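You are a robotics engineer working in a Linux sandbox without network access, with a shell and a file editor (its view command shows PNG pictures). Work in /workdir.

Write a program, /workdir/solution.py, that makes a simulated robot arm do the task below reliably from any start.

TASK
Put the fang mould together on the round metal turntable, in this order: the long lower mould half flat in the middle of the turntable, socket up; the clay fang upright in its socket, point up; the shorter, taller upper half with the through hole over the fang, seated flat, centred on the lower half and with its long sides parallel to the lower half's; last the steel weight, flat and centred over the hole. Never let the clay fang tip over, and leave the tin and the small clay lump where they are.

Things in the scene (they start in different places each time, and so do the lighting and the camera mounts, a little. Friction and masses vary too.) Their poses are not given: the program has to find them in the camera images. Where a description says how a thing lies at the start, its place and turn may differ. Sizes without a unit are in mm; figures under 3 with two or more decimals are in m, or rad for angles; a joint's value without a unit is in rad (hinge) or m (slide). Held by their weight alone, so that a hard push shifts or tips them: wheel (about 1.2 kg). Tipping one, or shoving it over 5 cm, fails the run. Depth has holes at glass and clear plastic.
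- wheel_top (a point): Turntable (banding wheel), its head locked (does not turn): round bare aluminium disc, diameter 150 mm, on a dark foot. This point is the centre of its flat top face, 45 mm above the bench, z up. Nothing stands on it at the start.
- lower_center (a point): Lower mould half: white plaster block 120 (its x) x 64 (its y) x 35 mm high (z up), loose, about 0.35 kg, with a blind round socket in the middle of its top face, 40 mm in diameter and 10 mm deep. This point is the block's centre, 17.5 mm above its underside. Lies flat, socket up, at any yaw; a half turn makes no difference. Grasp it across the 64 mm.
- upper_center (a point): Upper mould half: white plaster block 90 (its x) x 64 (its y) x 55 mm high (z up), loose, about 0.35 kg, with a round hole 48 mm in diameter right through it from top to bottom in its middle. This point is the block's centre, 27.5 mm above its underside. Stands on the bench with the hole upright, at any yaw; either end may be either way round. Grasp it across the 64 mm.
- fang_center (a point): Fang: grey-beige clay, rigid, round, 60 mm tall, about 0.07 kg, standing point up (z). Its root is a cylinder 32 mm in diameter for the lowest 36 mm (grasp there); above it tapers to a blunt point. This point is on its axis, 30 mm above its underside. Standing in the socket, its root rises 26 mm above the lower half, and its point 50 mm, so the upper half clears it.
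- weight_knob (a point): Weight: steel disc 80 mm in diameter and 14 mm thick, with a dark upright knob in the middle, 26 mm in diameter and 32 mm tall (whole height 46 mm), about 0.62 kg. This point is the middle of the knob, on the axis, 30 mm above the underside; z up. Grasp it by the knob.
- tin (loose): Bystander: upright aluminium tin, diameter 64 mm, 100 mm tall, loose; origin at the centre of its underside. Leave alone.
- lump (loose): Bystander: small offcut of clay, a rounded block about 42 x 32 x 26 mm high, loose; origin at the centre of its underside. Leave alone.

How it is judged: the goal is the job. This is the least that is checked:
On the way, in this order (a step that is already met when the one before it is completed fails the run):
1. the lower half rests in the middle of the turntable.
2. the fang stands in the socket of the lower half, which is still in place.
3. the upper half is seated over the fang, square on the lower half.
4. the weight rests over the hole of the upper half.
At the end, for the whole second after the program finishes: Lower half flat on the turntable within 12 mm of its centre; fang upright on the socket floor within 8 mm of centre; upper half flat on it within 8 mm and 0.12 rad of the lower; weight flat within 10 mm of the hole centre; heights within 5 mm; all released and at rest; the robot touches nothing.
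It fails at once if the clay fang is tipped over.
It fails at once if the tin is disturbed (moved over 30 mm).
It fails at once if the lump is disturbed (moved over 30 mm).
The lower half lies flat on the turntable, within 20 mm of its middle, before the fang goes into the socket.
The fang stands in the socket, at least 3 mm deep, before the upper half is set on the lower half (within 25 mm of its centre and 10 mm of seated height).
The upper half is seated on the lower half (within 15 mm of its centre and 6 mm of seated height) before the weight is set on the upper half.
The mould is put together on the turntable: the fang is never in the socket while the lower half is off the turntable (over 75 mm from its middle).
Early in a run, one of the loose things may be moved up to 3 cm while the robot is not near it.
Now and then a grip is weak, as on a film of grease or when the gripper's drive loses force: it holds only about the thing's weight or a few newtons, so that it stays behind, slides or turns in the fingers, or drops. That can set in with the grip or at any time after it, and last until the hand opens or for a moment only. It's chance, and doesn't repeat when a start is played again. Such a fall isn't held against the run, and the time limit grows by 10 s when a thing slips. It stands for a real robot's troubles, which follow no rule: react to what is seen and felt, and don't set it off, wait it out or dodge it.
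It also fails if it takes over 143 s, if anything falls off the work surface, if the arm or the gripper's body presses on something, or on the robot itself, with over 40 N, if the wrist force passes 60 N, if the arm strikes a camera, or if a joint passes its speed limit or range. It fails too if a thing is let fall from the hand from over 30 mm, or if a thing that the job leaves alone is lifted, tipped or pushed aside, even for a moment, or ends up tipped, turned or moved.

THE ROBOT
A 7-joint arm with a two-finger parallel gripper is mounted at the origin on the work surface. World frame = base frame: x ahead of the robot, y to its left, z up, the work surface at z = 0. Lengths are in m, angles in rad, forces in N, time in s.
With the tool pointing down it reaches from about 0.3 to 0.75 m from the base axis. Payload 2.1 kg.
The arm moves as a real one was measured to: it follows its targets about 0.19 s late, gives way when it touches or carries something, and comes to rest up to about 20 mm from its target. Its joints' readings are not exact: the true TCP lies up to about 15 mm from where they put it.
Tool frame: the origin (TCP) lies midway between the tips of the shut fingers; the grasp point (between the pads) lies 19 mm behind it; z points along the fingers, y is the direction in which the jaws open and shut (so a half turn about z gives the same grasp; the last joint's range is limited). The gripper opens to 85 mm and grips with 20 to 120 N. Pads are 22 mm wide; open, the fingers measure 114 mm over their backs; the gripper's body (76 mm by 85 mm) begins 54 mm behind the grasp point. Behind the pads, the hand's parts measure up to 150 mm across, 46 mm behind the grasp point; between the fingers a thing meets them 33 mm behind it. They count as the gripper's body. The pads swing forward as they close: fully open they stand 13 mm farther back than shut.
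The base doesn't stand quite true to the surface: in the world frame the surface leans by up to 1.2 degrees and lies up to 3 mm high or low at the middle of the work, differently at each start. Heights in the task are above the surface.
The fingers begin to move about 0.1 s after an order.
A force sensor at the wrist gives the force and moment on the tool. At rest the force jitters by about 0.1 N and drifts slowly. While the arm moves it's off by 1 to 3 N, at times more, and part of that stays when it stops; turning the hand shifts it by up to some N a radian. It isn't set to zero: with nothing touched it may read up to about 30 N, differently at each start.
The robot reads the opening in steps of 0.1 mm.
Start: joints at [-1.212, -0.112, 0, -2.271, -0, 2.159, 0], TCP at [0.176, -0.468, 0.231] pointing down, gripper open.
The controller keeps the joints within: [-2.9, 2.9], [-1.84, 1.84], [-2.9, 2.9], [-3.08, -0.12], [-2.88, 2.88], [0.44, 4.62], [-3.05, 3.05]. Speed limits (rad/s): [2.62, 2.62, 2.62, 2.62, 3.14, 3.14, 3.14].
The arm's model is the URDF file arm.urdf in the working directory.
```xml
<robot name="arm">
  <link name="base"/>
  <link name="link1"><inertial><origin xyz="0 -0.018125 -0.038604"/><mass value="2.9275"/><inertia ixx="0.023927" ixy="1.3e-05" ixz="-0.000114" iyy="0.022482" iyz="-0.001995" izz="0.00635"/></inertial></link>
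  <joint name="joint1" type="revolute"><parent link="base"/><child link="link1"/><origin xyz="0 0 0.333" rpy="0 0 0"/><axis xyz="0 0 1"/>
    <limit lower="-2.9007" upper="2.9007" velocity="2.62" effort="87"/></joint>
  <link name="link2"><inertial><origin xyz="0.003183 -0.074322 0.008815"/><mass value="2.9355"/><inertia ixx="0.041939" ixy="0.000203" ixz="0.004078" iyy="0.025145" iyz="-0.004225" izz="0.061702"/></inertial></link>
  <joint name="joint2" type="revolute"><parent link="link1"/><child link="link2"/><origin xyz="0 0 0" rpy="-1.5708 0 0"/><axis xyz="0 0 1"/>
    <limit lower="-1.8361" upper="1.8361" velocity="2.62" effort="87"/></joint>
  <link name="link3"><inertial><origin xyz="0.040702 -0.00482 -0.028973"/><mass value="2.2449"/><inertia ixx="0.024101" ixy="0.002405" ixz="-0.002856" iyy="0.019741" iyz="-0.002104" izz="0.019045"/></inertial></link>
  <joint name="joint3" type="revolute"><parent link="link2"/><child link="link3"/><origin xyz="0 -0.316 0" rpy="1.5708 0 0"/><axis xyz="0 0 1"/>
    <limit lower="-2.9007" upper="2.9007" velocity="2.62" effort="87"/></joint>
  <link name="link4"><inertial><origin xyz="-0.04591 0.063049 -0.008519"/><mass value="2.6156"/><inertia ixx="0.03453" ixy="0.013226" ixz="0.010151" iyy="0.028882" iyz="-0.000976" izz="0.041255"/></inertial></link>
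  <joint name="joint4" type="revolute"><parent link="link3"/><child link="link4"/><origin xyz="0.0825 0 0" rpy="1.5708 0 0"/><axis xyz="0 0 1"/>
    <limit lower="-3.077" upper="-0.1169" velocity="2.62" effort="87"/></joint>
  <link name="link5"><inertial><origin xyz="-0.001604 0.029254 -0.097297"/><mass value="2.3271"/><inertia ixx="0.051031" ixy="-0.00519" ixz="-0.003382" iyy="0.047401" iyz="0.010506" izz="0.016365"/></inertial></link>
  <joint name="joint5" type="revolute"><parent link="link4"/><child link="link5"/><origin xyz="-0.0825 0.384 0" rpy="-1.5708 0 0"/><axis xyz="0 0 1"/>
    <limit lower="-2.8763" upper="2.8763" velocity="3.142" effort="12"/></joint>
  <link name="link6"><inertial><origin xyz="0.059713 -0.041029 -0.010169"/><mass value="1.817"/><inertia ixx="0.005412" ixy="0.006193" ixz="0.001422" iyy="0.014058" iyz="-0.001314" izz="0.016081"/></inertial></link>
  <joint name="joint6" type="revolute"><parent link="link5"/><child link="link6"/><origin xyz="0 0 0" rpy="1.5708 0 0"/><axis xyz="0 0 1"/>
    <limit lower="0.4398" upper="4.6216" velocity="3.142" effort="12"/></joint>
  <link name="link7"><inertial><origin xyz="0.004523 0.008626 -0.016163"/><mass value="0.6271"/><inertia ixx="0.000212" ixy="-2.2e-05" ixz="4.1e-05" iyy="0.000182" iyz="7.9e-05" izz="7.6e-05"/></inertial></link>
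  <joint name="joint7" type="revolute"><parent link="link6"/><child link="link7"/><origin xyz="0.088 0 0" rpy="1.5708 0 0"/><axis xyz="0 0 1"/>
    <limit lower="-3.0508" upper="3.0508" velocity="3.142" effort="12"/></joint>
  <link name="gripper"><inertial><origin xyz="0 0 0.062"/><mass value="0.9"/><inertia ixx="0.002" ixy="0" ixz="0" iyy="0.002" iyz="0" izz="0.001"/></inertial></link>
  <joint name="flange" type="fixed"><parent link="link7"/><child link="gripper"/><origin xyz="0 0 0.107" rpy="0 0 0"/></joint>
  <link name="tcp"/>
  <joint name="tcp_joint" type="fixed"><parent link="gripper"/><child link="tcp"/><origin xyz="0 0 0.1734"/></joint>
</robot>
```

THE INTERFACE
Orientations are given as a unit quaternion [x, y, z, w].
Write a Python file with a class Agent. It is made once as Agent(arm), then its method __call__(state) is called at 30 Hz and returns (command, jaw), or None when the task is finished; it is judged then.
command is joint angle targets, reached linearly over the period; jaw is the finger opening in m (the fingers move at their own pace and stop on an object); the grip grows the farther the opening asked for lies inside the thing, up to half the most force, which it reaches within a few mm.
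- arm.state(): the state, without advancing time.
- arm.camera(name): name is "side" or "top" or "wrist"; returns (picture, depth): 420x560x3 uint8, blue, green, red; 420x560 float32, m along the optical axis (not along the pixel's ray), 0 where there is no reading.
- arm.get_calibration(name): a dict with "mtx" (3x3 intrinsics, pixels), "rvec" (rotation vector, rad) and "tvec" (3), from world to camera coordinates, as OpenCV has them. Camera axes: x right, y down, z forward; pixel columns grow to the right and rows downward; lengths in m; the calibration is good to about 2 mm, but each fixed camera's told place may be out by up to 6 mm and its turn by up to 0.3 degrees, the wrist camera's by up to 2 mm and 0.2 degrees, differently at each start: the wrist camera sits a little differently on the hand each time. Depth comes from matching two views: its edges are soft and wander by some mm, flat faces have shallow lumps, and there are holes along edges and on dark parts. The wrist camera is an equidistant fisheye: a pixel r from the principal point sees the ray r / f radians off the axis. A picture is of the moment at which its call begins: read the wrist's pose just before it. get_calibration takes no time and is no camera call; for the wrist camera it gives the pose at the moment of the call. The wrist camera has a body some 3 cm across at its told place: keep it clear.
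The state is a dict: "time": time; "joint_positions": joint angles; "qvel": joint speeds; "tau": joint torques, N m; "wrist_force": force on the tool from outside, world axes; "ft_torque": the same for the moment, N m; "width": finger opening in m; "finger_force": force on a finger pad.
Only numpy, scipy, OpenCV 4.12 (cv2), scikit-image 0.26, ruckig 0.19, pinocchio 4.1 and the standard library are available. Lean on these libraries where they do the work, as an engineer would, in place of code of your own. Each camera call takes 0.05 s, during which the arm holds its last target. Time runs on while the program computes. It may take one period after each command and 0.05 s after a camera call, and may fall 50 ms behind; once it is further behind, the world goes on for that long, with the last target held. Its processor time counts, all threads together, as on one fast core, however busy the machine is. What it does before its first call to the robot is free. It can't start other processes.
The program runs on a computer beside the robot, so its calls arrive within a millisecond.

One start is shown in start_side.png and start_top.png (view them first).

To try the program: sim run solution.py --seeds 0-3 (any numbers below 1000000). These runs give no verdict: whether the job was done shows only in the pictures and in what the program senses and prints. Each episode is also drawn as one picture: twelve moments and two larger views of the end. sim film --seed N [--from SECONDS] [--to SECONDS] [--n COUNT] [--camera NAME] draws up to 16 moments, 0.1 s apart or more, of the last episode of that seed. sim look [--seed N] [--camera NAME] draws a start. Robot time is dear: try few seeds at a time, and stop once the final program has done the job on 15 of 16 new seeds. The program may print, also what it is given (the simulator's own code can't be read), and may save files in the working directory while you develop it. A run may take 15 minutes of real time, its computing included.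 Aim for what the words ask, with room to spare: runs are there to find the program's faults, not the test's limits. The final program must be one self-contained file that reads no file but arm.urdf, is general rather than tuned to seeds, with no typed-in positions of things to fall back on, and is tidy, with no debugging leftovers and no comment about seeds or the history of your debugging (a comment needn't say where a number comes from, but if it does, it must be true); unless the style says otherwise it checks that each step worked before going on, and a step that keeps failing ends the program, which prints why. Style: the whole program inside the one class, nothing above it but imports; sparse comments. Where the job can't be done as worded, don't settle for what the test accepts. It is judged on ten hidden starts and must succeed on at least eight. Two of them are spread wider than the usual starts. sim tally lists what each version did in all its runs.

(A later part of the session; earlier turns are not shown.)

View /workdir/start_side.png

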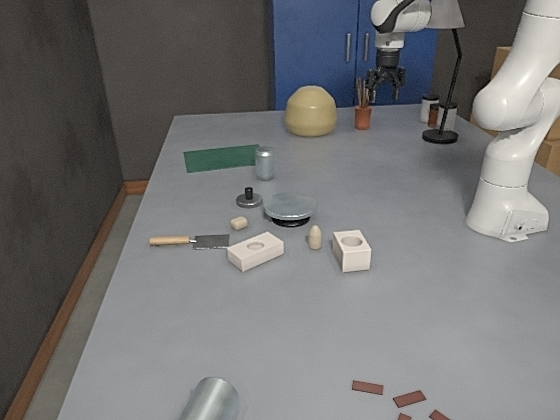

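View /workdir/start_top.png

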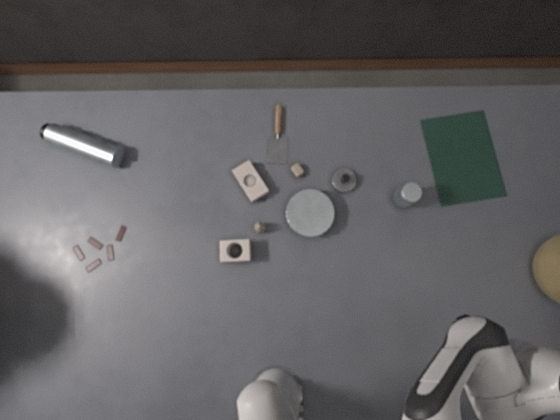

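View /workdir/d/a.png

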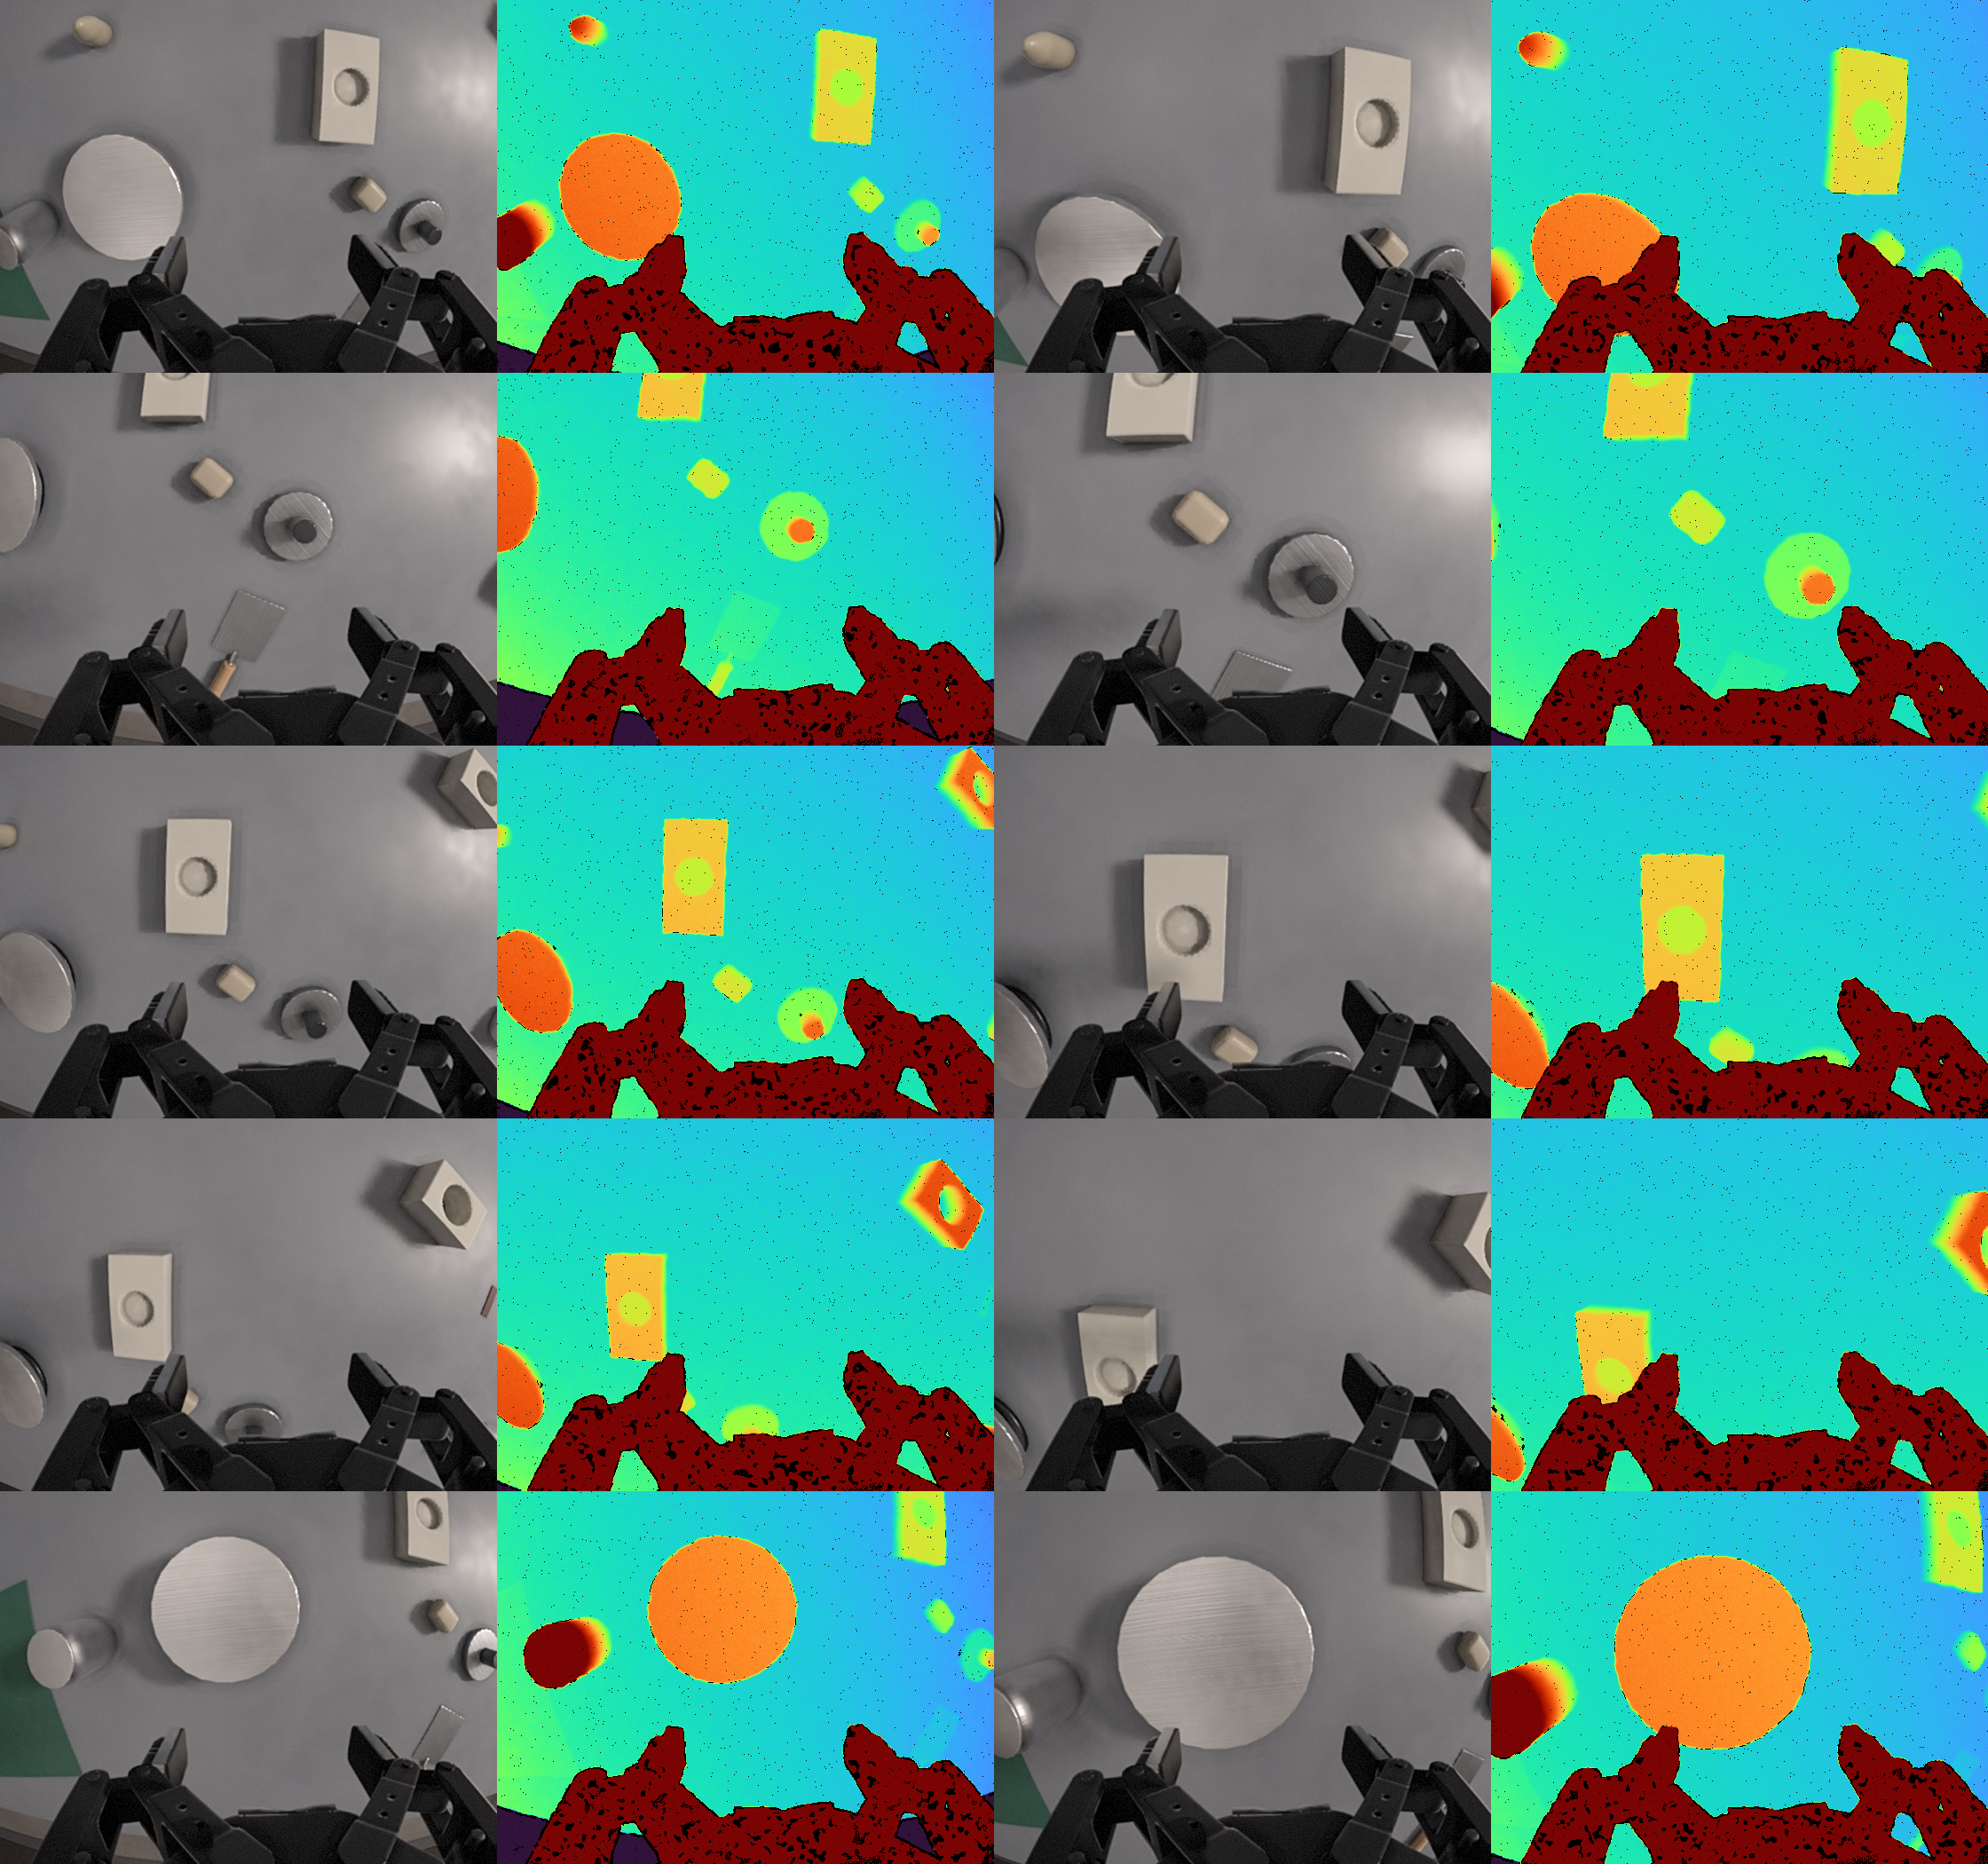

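```bash
cd /workdir; cat > id.py <<'E'
import pickle,numpy as np,pinocchio as pin
np.set_printoptions(precision=3,suppress=True,linewidth=150)
log,pics=pickle.load(open('d/e1.pkl','rb'))
m=pin.buildModelFromUrdf('arm.urdf');d=m.createData();f=m.getFrameId('tcp')
t=np.array([l[0]['time'] for l in log]);Q=np.array([l[0]['joint_positions'] for l in log]);V=np.array([l[0]['qvel'] for l in log]);T=np.array([l[0]['tau'] for l in log]);C=np.array([l[1] for l in log])
G=np.array([pin.computeGeneralizedGravity(m,d,q).copy() for q in Q])
for off in [0,.1,.1734]:
  for dl in [0.033,.05,.066,.085,.1,.133]:
    Cd=np.array([np.interp(t-dl,t,C[:,j]) for j in range(7)]).T
    A=[];b=[]
    for i in range(5,len(t)):
        J=pin.computeFrameJacobian(m,d,Q[i],f,pin.LOCAL_WORLD_ALIGNED).copy();J[:3]+=np.cross(J[3:].T,[0,0,off]).T
        e=Cd[i]-Q[i];v=V[i]
        A.append(np.c_[J[:3].T@J[:3]@e,J[3:].T@J[3:]@e,np.diag(e),-J[:3].T@J[:3]@v,-J[3:].T@J[3:]@v,-np.diag(v),np.eye(7)]);b.append(T[i]-G[i])
    A=np.vstack(A);b=np.concatenate(b);x=np.linalg.lstsq(A,b,rcond=None)[0]
    print(off,dl,(A@x-b).reshape(-1,7).std(0),'\n   ',x[:9],x[9:18])
Acc=np.gradient(V,t,axis=0)
ID=np.array([pin.rnea(m,d,q,v,a).copy() for q,v,a in zip(Q,V,Acc)])
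for j in range(7):
    k=abs(V[:,j])>.01
    if k.sum()>10:
        A=np.c_[np.sign(V[k,j]),V[k,j],Acc[k,j],np.ones(k.sum())];x=np.linalg.lstsq(A,(T-ID)[k,j],rcond=None)[0];print(j,k.sum(),x,(A@x-(T-ID)[k,j]).std())
print((T-G)[85:90],Q[85:90]*1e3)
E
python id.py
```

```text
0 0.033 [0.242 0.258 0.187 0.381 0.137 0.175 0.18 ] 
    [  182.541     2.898    43.67     40.718    70.07     17.196 -1905.012    26.638    15.193] [ 25.038   0.626   8.607   8.434   0.499   5.112 -17.556   3.396   2.744]
0 0.05 [0.208 0.223 0.172 0.34  0.129 0.167 0.145] 
    [  204.402     3.823    49.691    42.489    68.496    19.479 -2105.996    27.028    16.184] [ 25.901   0.747   8.905   8.446  -0.451   5.507 -15.994   3.098   2.683]
0 0.066 [0.172 0.19  0.158 0.298 0.12  0.171 0.108] 
    [  228.067     4.916    56.195    43.905    66.916    21.621 -2301.301    27.089    16.745] [ 26.603   0.87    9.125   8.366  -1.93    5.81  -14.015   2.734   2.532]
0 0.085 [0.141 0.163 0.148 0.257 0.111 0.185 0.071] 
    [  254.875     6.13     62.825    45.287    65.45     23.608 -2481.819    26.945    16.841] [ 26.304   0.956   8.95    8.127  -4.178   5.925 -11.513   2.226   2.239]
0 0.1 [0.136 0.155 0.149 0.237 0.104 0.201 0.047] 
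    [  276.47      7.072    67.652    46.163    64.661    24.802 -2544.731    26.665    16.573] [25.509  0.989  8.572  7.866 -6.771  5.872 -9.107  1.793  1.959]
0 0.133 [0.208 0.198 0.184 0.26  0.093 0.23  0.062] 
    [  309.629     8.174    71.614    47.741    64.796    25.376 -2327.841    26.177    15.652] [ 20.261   0.86    6.59    7.049 -13.323   5.158  -4.266   0.853   1.326]
0.1 0.033 [0.242 0.244 0.166 0.344 0.091 0.148 0.177] 
    [217.961   5.101  34.391  35.334  68.708  16.866  76.064  26.688  13.361] [ 30.592   1.069   7.008   7.72    9.058   4.998 -12.265   3.597   2.376]
0.1 0.05 [0.206 0.2   0.142 0.292 0.08  0.119 0.141] 
    [ 247.176    6.588   39.072   36.423   66.674   19.002 -301.292   27.138   13.897] [ 32.096   1.256   7.218   7.722   8.127   5.371 -10.841   3.324   2.262]
0.1 0.066 [0.164 0.153 0.115 0.234 0.067 0.101 0.101] 
    [ 279.559    8.332   44.311   37.093   64.586   20.998 -717.775   27.242   13.925] [33.477  1.445  7.388  7.644  6.459  5.658 -8.983  2.979  2.058]
0.1 0.085 [0.118 0.102 0.088 0.168 0.057 0.098 0.059] 
    [  317.247    10.295    49.758    37.666    62.607    22.819 -1171.336    27.141    13.395] [33.718  1.578  7.248  7.458  3.749  5.761 -6.567  2.488  1.726]
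0.1 0.1 [0.094 0.071 0.077 0.121 0.052 0.109 0.029] 
    [  348.444    11.87     53.967    37.93     61.462    23.872 -1490.018    26.887    12.586] [33.222  1.634  6.961  7.273  0.443  5.702 -4.227  2.064  1.425]
0.1 0.133 [0.161 0.128 0.122 0.158 0.055 0.138 0.054] 
    [  398.013    13.914    57.788    38.892    61.465    24.128 -1739.1      26.485    10.818] [27.265  1.439  5.36   6.778 -8.16   4.973  0.421  1.136  0.84 ]
0.1734 0.033 [0.245 0.243 0.169 0.329 0.077 0.161 0.176] 
    [ 234.034    6.447   29.873   30.045   68.944   18.069 2243.61    25.306   12.24 ] [33.081  1.338  6.228  7.004 13.003  5.124 -7.677  3.562  2.152]
0.1734 0.05 [0.209 0.197 0.145 0.274 0.061 0.123 0.139] 
    [ 267.001    8.304   33.795   30.369   66.818   20.242 1787.72    25.633   12.473] [34.923  1.571  6.381  6.974 12.166  5.476 -6.492  3.308  2.001]
0.1734 0.066 [0.166 0.147 0.115 0.21  0.043 0.085 0.099] 
    [ 304.008   10.484   38.264   30.171   64.614   22.275 1254.916   25.594   12.144] [36.684  1.806  6.509  6.866 10.474  5.742 -4.92   2.984  1.761]
0.1734 0.085 [0.118 0.091 0.08  0.131 0.023 0.046 0.055] 
    [347.636  12.961  42.926  29.736  62.521  24.125 641.554  25.328  11.184] [37.262  1.975  6.366  6.688  7.566  5.815 -2.84   2.523  1.398]
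0.1734 0.1 [0.089 0.054 0.056 0.063 0.014 0.019 0.021] 
    [384.239  14.975  46.634  29.171  61.303  25.188 151.004  24.94   10.001] [36.984  2.049  6.106  6.534  3.878  5.727 -0.842  2.126  1.08 ]
0.1734 0.133 [0.15  0.119 0.098 0.132 0.037 0.04  0.054] 
    [ 443.139   17.682   50.051   28.96    61.396   25.372 -467.549   24.377    7.637] [30.77   1.817  4.681  6.258 -5.963  4.925  3.01   1.272  0.522]
0 258 [ 0.753 -0.208  0.206 -0.479] 0.0989598197410807
1 348 [ 1.017  0.535  0.442 -1.372] 0.2663804091487749
2 41 [ 0.801 -8.547  0.509 -0.351] 0.08014766704440035
3 388 [ 0.966 -0.151  0.006  0.59 ] 0.10512550812958397
5 277 [ 0.839  0.049  0.059 -0.046] 0.020476275448328068
6 357 [ 0.453 -0.037  0.03   0.005] 0.022307000064211602
[[-0.319 -0.637 -1.012  1.581 -0.192 -0.859 -0.457]
 [-0.334 -0.64  -1.003  1.596 -0.178 -0.878 -0.453]
 [-0.334 -0.642 -1.024  1.576 -0.192 -0.859 -0.464]
 [-0.327 -0.659 -1.012  1.579 -0.194 -0.87  -0.442]
 [-0.328 -0.638 -1.026  1.587 -0.201 -0.857 -0.447]] [[ -236.232   214.769    10.787 -1960.16      0.002  2191.083  -210.289]
 [ -236.232   214.767    10.79  -1960.153     0.001  2191.076  -210.294]
 [ -236.23    214.766    10.791 -1960.156    -0.003  2191.075  -210.307]
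 [ -236.233   214.771    10.789 -1960.151    -0.005  2191.072  -210.295]
 [ -236.228   214.766    10.788 -1960.149    -0.003  2191.072  -210.3  ]]
```

```bash
cd /workdir; cat > ctl.py <<'E'
# offline model of the identified arm, for tuning the tracking loop
import numpy as np,pinocchio as pin,pickle,sys
from multiprocessing import Pool
np.set_printoptions(precision=2,suppress=True,linewidth=170)
m=pin.buildModelFromUrdf('arm.urdf');d=m.createData();f=m.getFrameId('tcp')
KX=np.array([400]*3+[15]*3);DX=np.array([37]*3+[2]*3);KQ=np.diag([40,30,50,25,35,25,10]);DQ=np.diag([4,6,5,5,3,2,1])
FR=np.array([.75,1.05,.9,1.,.8,.84,.45])
def jac(q): return pin.computeFrameJacobian(m,d,q,f,pin.LOCAL_WORLD_ALIGNED).copy()
def KD(q):
    J=jac(q);J[:3]+=np.cross(J[3:].T,d.oMf[f].rotation[:,2]*-.1734).T
    return J.T@(KX[:,None]*J)+KQ,J.T@(DX[:,None]*J)+DQ
def fk(q): pin.framesForwardKinematics(m,d,q);return d.oMf[f].copy()
def M(q):
    A=pin.crba(m,d,q);return np.triu(A)+np.triu(A,1).T+np.diag([.2,.3,.2,.1,.05,.05,.03])
class Sim:
    def __init__(s,q,fr,bias): s.q=q.copy();s.v=np.zeros(7);s.c=[q.copy()]*4;s.fr=fr;s.b=bias;s.l=np.zeros(7)
    def step(s,c):
        s.c=s.c[1:]+[c.copy()];n=10;h=1/30/n;K,D=KD(s.q);A=np.linalg.inv(M(s.q)+h*D)
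        for i in range(n):
            cd=s.c[0]+(s.c[1]-s.c[0])*(i+.5)/n
            v=s.v+h*A@(K@(cd-s.q)-D@s.v-s.b+s.l)
            for it in range(3):
                for j in range(7):
                    l=min(max(s.l[j]-v[j]/(h*A[j,j]),-s.fr[j]),s.fr[j]);v+=h*A[:,j]*(l-s.l[j]);s.l[j]=l
            s.v=v;s.q=s.q+h*v
def ik(p,yaw,q):
    R=pin.exp3(np.array([.01,.015,0]))@pin.rpy.rpyToMatrix(np.pi,0,yaw);q=q.copy()
    for i in range(4):
        J=jac(q);T=fk(q);e=np.r_[p-T.translation,pin.log3(R@T.rotation.T)]
        q+=J.T@np.linalg.solve(J@J.T+1e-5*np.eye(6),e)
    return q
q0=np.array([-1.212,-.112,0,-2.271,0,2.159,0])
W=[([.5,.1,.14,.5],2.5),([.48,.11,.07,.55],.9),([.482,.108,.02,.55],.9),([.482,.108,.12,.55],1),([.68,-.2,.14,-.6],2),([.66,-.19,.11,-.6],.7),([.662,-.191,.11,-.6],.3),([.662,-.191,.08,-.6],1.2),([.66,-.19,.2,-.6],1),([.36,.1,.14,1],2.2),([.35,.11,.07,1.1],.9),([.352,.108,.02,1.1],.9)]
x=np.r_[fk(q0).translation,-1.212];q=ik(x[:3],x[3],q0);REF=[q];marks=[]
for w,T in W:
    n=int(T*30);w=np.array(w);a=len(REF)
    for i in range(1,n+1):
        u=i/n;u=u**3*(10-15*u+6*u*u);y=x+(w-x)*u;q=ik(y[:3],y[3],q);REF.append(q)
    x=w;REF+=[q]*13;marks.append((a,len(REF)-1))
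REF=np.array(REF)
def trial(P,seed):
    kp,ki,kf,eps,lam,kd=P;r=np.random.default_rng(seed)
    s=Sim(REF[0],FR*r.uniform(.75,1.25,7),np.array([-.48,-1.37,-.35,.59,0,0,0])*r.uniform(.5,1.5,7));I=np.zeros(7);E=[]
    for i in range(len(REF)):
        g=lambda k:REF[min(max(i+k,0),len(REF)-1)]
        v=(g(0)-g(-1))*30;a=(g(0)-2*g(-1)+g(-2))*900;e=g(-3)-s.q;K,D=KD(s.q);ve=(g(-2)-g(-4))*15-s.v
        I+=ki/30*K@np.clip(e,-.01,.01)
        tau=D@v+M(s.q)@a+kf*FR*np.tanh((v+lam*e)/eps)+I+kd*D@ve
        E.append(np.r_[(fk(s.q).translation-fk(g(-3)).translation)*1e3,np.linalg.norm(pin.log3(fk(s.q).rotation@fk(g(-3)).rotation.T))*1e3])
        s.step(g(0)+kp*e+np.linalg.solve(K,tau))
    E=np.array(E);n=np.linalg.norm(E[:,:3],axis=1)
    return np.array([[n[b],E[b,3],np.linalg.norm(E[a:b,:2],axis=1).max()] for a,b in marks])
def ev(P):
    r=np.array([trial(P,s) for s in range(3)]);k=[1,2,5,6,7,10,11]
    return P,r[:,:,0].mean(),r[:,:,0].max(),r[:,:,1].mean(),r[:,k,2].mean(),r[:,k,2].max(),r[:,:,2].max()
if __name__=='__main__':
    Ps=[(kp,ki,kf,eps,lam,kd) for kp in[.3,.8] for ki in[1.5,3] for kf in[.7,.95] for eps,lam in[(.01,0),(.01,3),(.004,3)] for kd in [0,.3]]
    for o in sorted(Pool(4).map(ev,Ps),key=lambda o:o[1]+o[4]): print(o[0],np.array(o[1:]))
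E
time OMP_NUM_THREADS=1 python ctl.py
```

```bash
cd /workdir; cat > p2.py <<'E'
import pickle,cv2,numpy as np
exec(open('v.py').read().split('rows=')[0])
from scipy.optimize import least_squares
log,pics=pickle.load(open('d/e1.pkl','rb'))
img=np.full((900,1500,3),255,np.uint8)
for n,(i,u,v) in enumerate([(1,104,35),(2,62,56)]):
    st,c,im,dep=pics[i];P=cloud(c,dep,True);p=P[v,u];Q=P[dep>0];Q=Q[np.linalg.norm(Q[:,:2]-p[:2],axis=1)<.06]
    z0=np.median(Q[:,2]);Q[:,2]-=z0;F=Q[Q[:,2]>.008];cc=F[F[:,2]>F[:,2].max()-.004].mean(0);print(cc,z0,F[:,2].max())
    for q in Q:
        r=np.linalg.norm(q[:2]-cc[:2])
        if r<.03: cv2.circle(img,(int(r*12000)+n*400+10,int(850-q[2]*12000)),1,(0,0,0),-1)
    for z in range(0,70,10): cv2.line(img,(0,850-z*12),(800,850-z*12),(0,0,255))
    cv2.line(img,(n*400+10+192,0),(n*400+10+192,900),(255,0,0))
st,c,im,dep=pics[6];P=cloud(c,dep,True)
for k,row in enumerate([140,205]):
  for q in P[row,130:300]: cv2.circle(img,(int(1150+(q[1]-P[row,215,1])*7000),int(400+k*400-q[2]*7000)),2,(0,0,0),-1)
cv2.imwrite('d/b.png',img)
E
python p2.py
```

View /workdir/d/b.png

```text
(0.8, 1.5, 0.95, 0.004, 3, 0.3) [0.58 0.98 1.69 1.41 2.55 2.96]
(0.8, 3, 0.95, 0.004, 3, 0.3) [0.6  1.25 1.6  1.57 2.44 2.75]
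(0.8, 1.5, 0.95, 0.01, 3, 0.3) [0.72 1.26 2.03 1.52 2.64 3.  ]
(0.8, 1.5, 0.95, 0.004, 3, 0) [0.63 1.4  1.79 1.67 2.69 3.27]
(0.8, 1.5, 0.7, 0.004, 3, 0.3) [0.7  1.4  2.58 1.62 2.99 3.5 ]
(0.8, 3, 0.7, 0.004, 3, 0.3) [0.57 1.3  1.86 1.74 3.17 3.31]
(0.3, 1.5, 0.95, 0.004, 3, 0.3) [0.76 1.47 2.06 1.6  2.95 3.69]
(0.8, 1.5, 0.7, 0.01, 3, 0.3) [0.81 1.59 2.91 1.7  3.07 3.55]
(0.8, 1.5, 0.7, 0.004, 3, 0) [0.71 1.6  2.73 1.81 3.63 3.84]
(0.8, 3, 0.95, 0.004, 3, 0) [0.7  1.8  1.99 1.84 2.78 3.03]
(0.8, 3, 0.95, 0.01, 3, 0.3) [0.75 1.27 2.05 1.8  2.55 3.11]
(0.8, 3, 0.7, 0.01, 3, 0.3) [0.71 1.34 2.26 1.85 3.2  3.47]
(0.8, 1.5, 0.95, 0.01, 3, 0) [0.85 1.48 2.27 1.77 2.73 3.34]
(0.3, 3, 0.7, 0.004, 3, 0.3) [0.7  2.92 2.13 1.93 3.77 3.77]
(0.8, 1.5, 0.7, 0.01, 3, 0) [0.83 1.58 3.19 1.86 3.69 3.87]
(0.3, 1.5, 0.95, 0.01, 3, 0.3) [0.92 1.96 2.33 1.78 3.31 3.7 ]
(0.3, 1.5, 0.95, 0.004, 3, 0) [0.89 1.83 2.41 1.82 3.2  4.01]
(0.3, 3, 0.95, 0.004, 3, 0.3) [0.89 1.88 2.43 1.82 3.18 3.44]
(0.8, 1.5, 0.95, 0.01, 0, 0.3) [1.02 2.23 2.6  1.71 2.64 3.04]
(0.3, 1.5, 0.7, 0.004, 3, 0.3) [0.91 3.62 3.07 1.88 3.51 4.13]
(0.3, 3, 0.7, 0.01, 3, 0.3) [0.81 2.9  2.64 2.01 3.88 3.88]
(0.8, 3, 0.7, 0.004, 3, 0) [0.83 1.68 2.33 2.01 3.96 3.96]
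(0.8, 1.5, 0.7, 0.01, 0, 0.3) [1.09 2.92 3.63 1.85 3.09 3.53]
(0.8, 3, 0.95, 0.01, 3, 0) [0.92 1.69 2.41 2.03 2.89 3.1 ]
(0.3, 1.5, 0.7, 0.004, 3, 0) [0.91 3.59 3.01 2.06 3.71 4.32]
(0.3, 1.5, 0.7, 0.01, 3, 0.3) [1.04 3.66 3.53 1.95 3.53 4.16]
(0.8, 3, 0.7, 0.01, 0, 0.3) [1.03 2.17 3.43 2.02 3.46 3.55]
(0.3, 3, 0.95, 0.004, 3, 0) [1.08 2.13 2.75 1.99 3.34 3.83]
(0.8, 3, 0.7, 0.01, 3, 0) [0.96 1.84 2.85 2.12 4.31 4.31]
(0.3, 1.5, 0.95, 0.01, 3, 0) [1.1  2.32 2.83 2.   3.55 4.  ]
(0.3, 1.5, 0.7, 0.01, 3, 0) [0.99 3.6  3.48 2.12 3.7  4.35]
(0.3, 3, 0.7, 0.004, 3, 0) [0.96 2.89 2.33 2.19 4.04 4.04]
(0.3, 3, 0.95, 0.01, 3, 0.3) [1.12 2.28 2.84 2.06 3.31 3.44]
(0.8, 3, 0.95, 0.01, 0, 0.3) [1.08 3.   2.45 2.1  3.48 3.62]
(0.3, 1.5, 0.95, 0.01, 0, 0.3) [1.29 2.54 3.47 1.93 3.44 3.72]
(0.8, 1.5, 0.7, 0.01, 0, 0) [1.18 3.21 3.78 2.07 3.67 3.86]
(0.8, 1.5, 0.95, 0.01, 0, 0) [1.25 2.58 2.8  2.05 2.85 3.36]
(0.3, 3, 0.7, 0.01, 3, 0) [1.08 2.92 3.01 2.33 4.23 4.23]
(0.3, 1.5, 0.7, 0.01, 0, 0.3) [1.33 3.36 5.08 2.14 3.47 4.16]
(0.3, 3, 0.95, 0.01, 0, 0.3) [1.32 3.9  3.29 2.25 4.09 4.09]
(0.8, 3, 0.7, 0.01, 0, 0) [1.26 2.09 3.7  2.35 4.04 4.35]
(0.3, 1.5, 0.95, 0.01, 0, 0) [1.46 3.12 3.8  2.16 3.7  4.  ]
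(0.3, 3, 0.7, 0.01, 0, 0.3) [1.4  3.4  4.75 2.3  3.42 3.88]
(0.3, 1.5, 0.7, 0.01, 0, 0) [1.41 3.51 5.37 2.3  3.55 4.36]
(0.3, 3, 0.95, 0.01, 3, 0) [1.36 3.13 3.41 2.43 3.53 3.8 ]
(0.3, 3, 0.95, 0.01, 0, 0) [1.4  4.17 3.45 2.48 4.36 4.94]
(0.8, 3, 0.95, 0.01, 0, 0) [1.37 3.37 3.1  2.55 3.5  3.9 ]
(0.3, 3, 0.7, 0.01, 0, 0) [1.47 4.01 5.1  2.5  3.65 4.77]

real	0m17.374s
user	1m6.981s
sys	0m0.069s
```

```text
[ 0.4208 -0.3142  0.0585] 0.01051806635984983 0.06092029597947162
[ 0.4211 -0.3109  0.0586] 0.009444324993246773 0.06112893313799735
```

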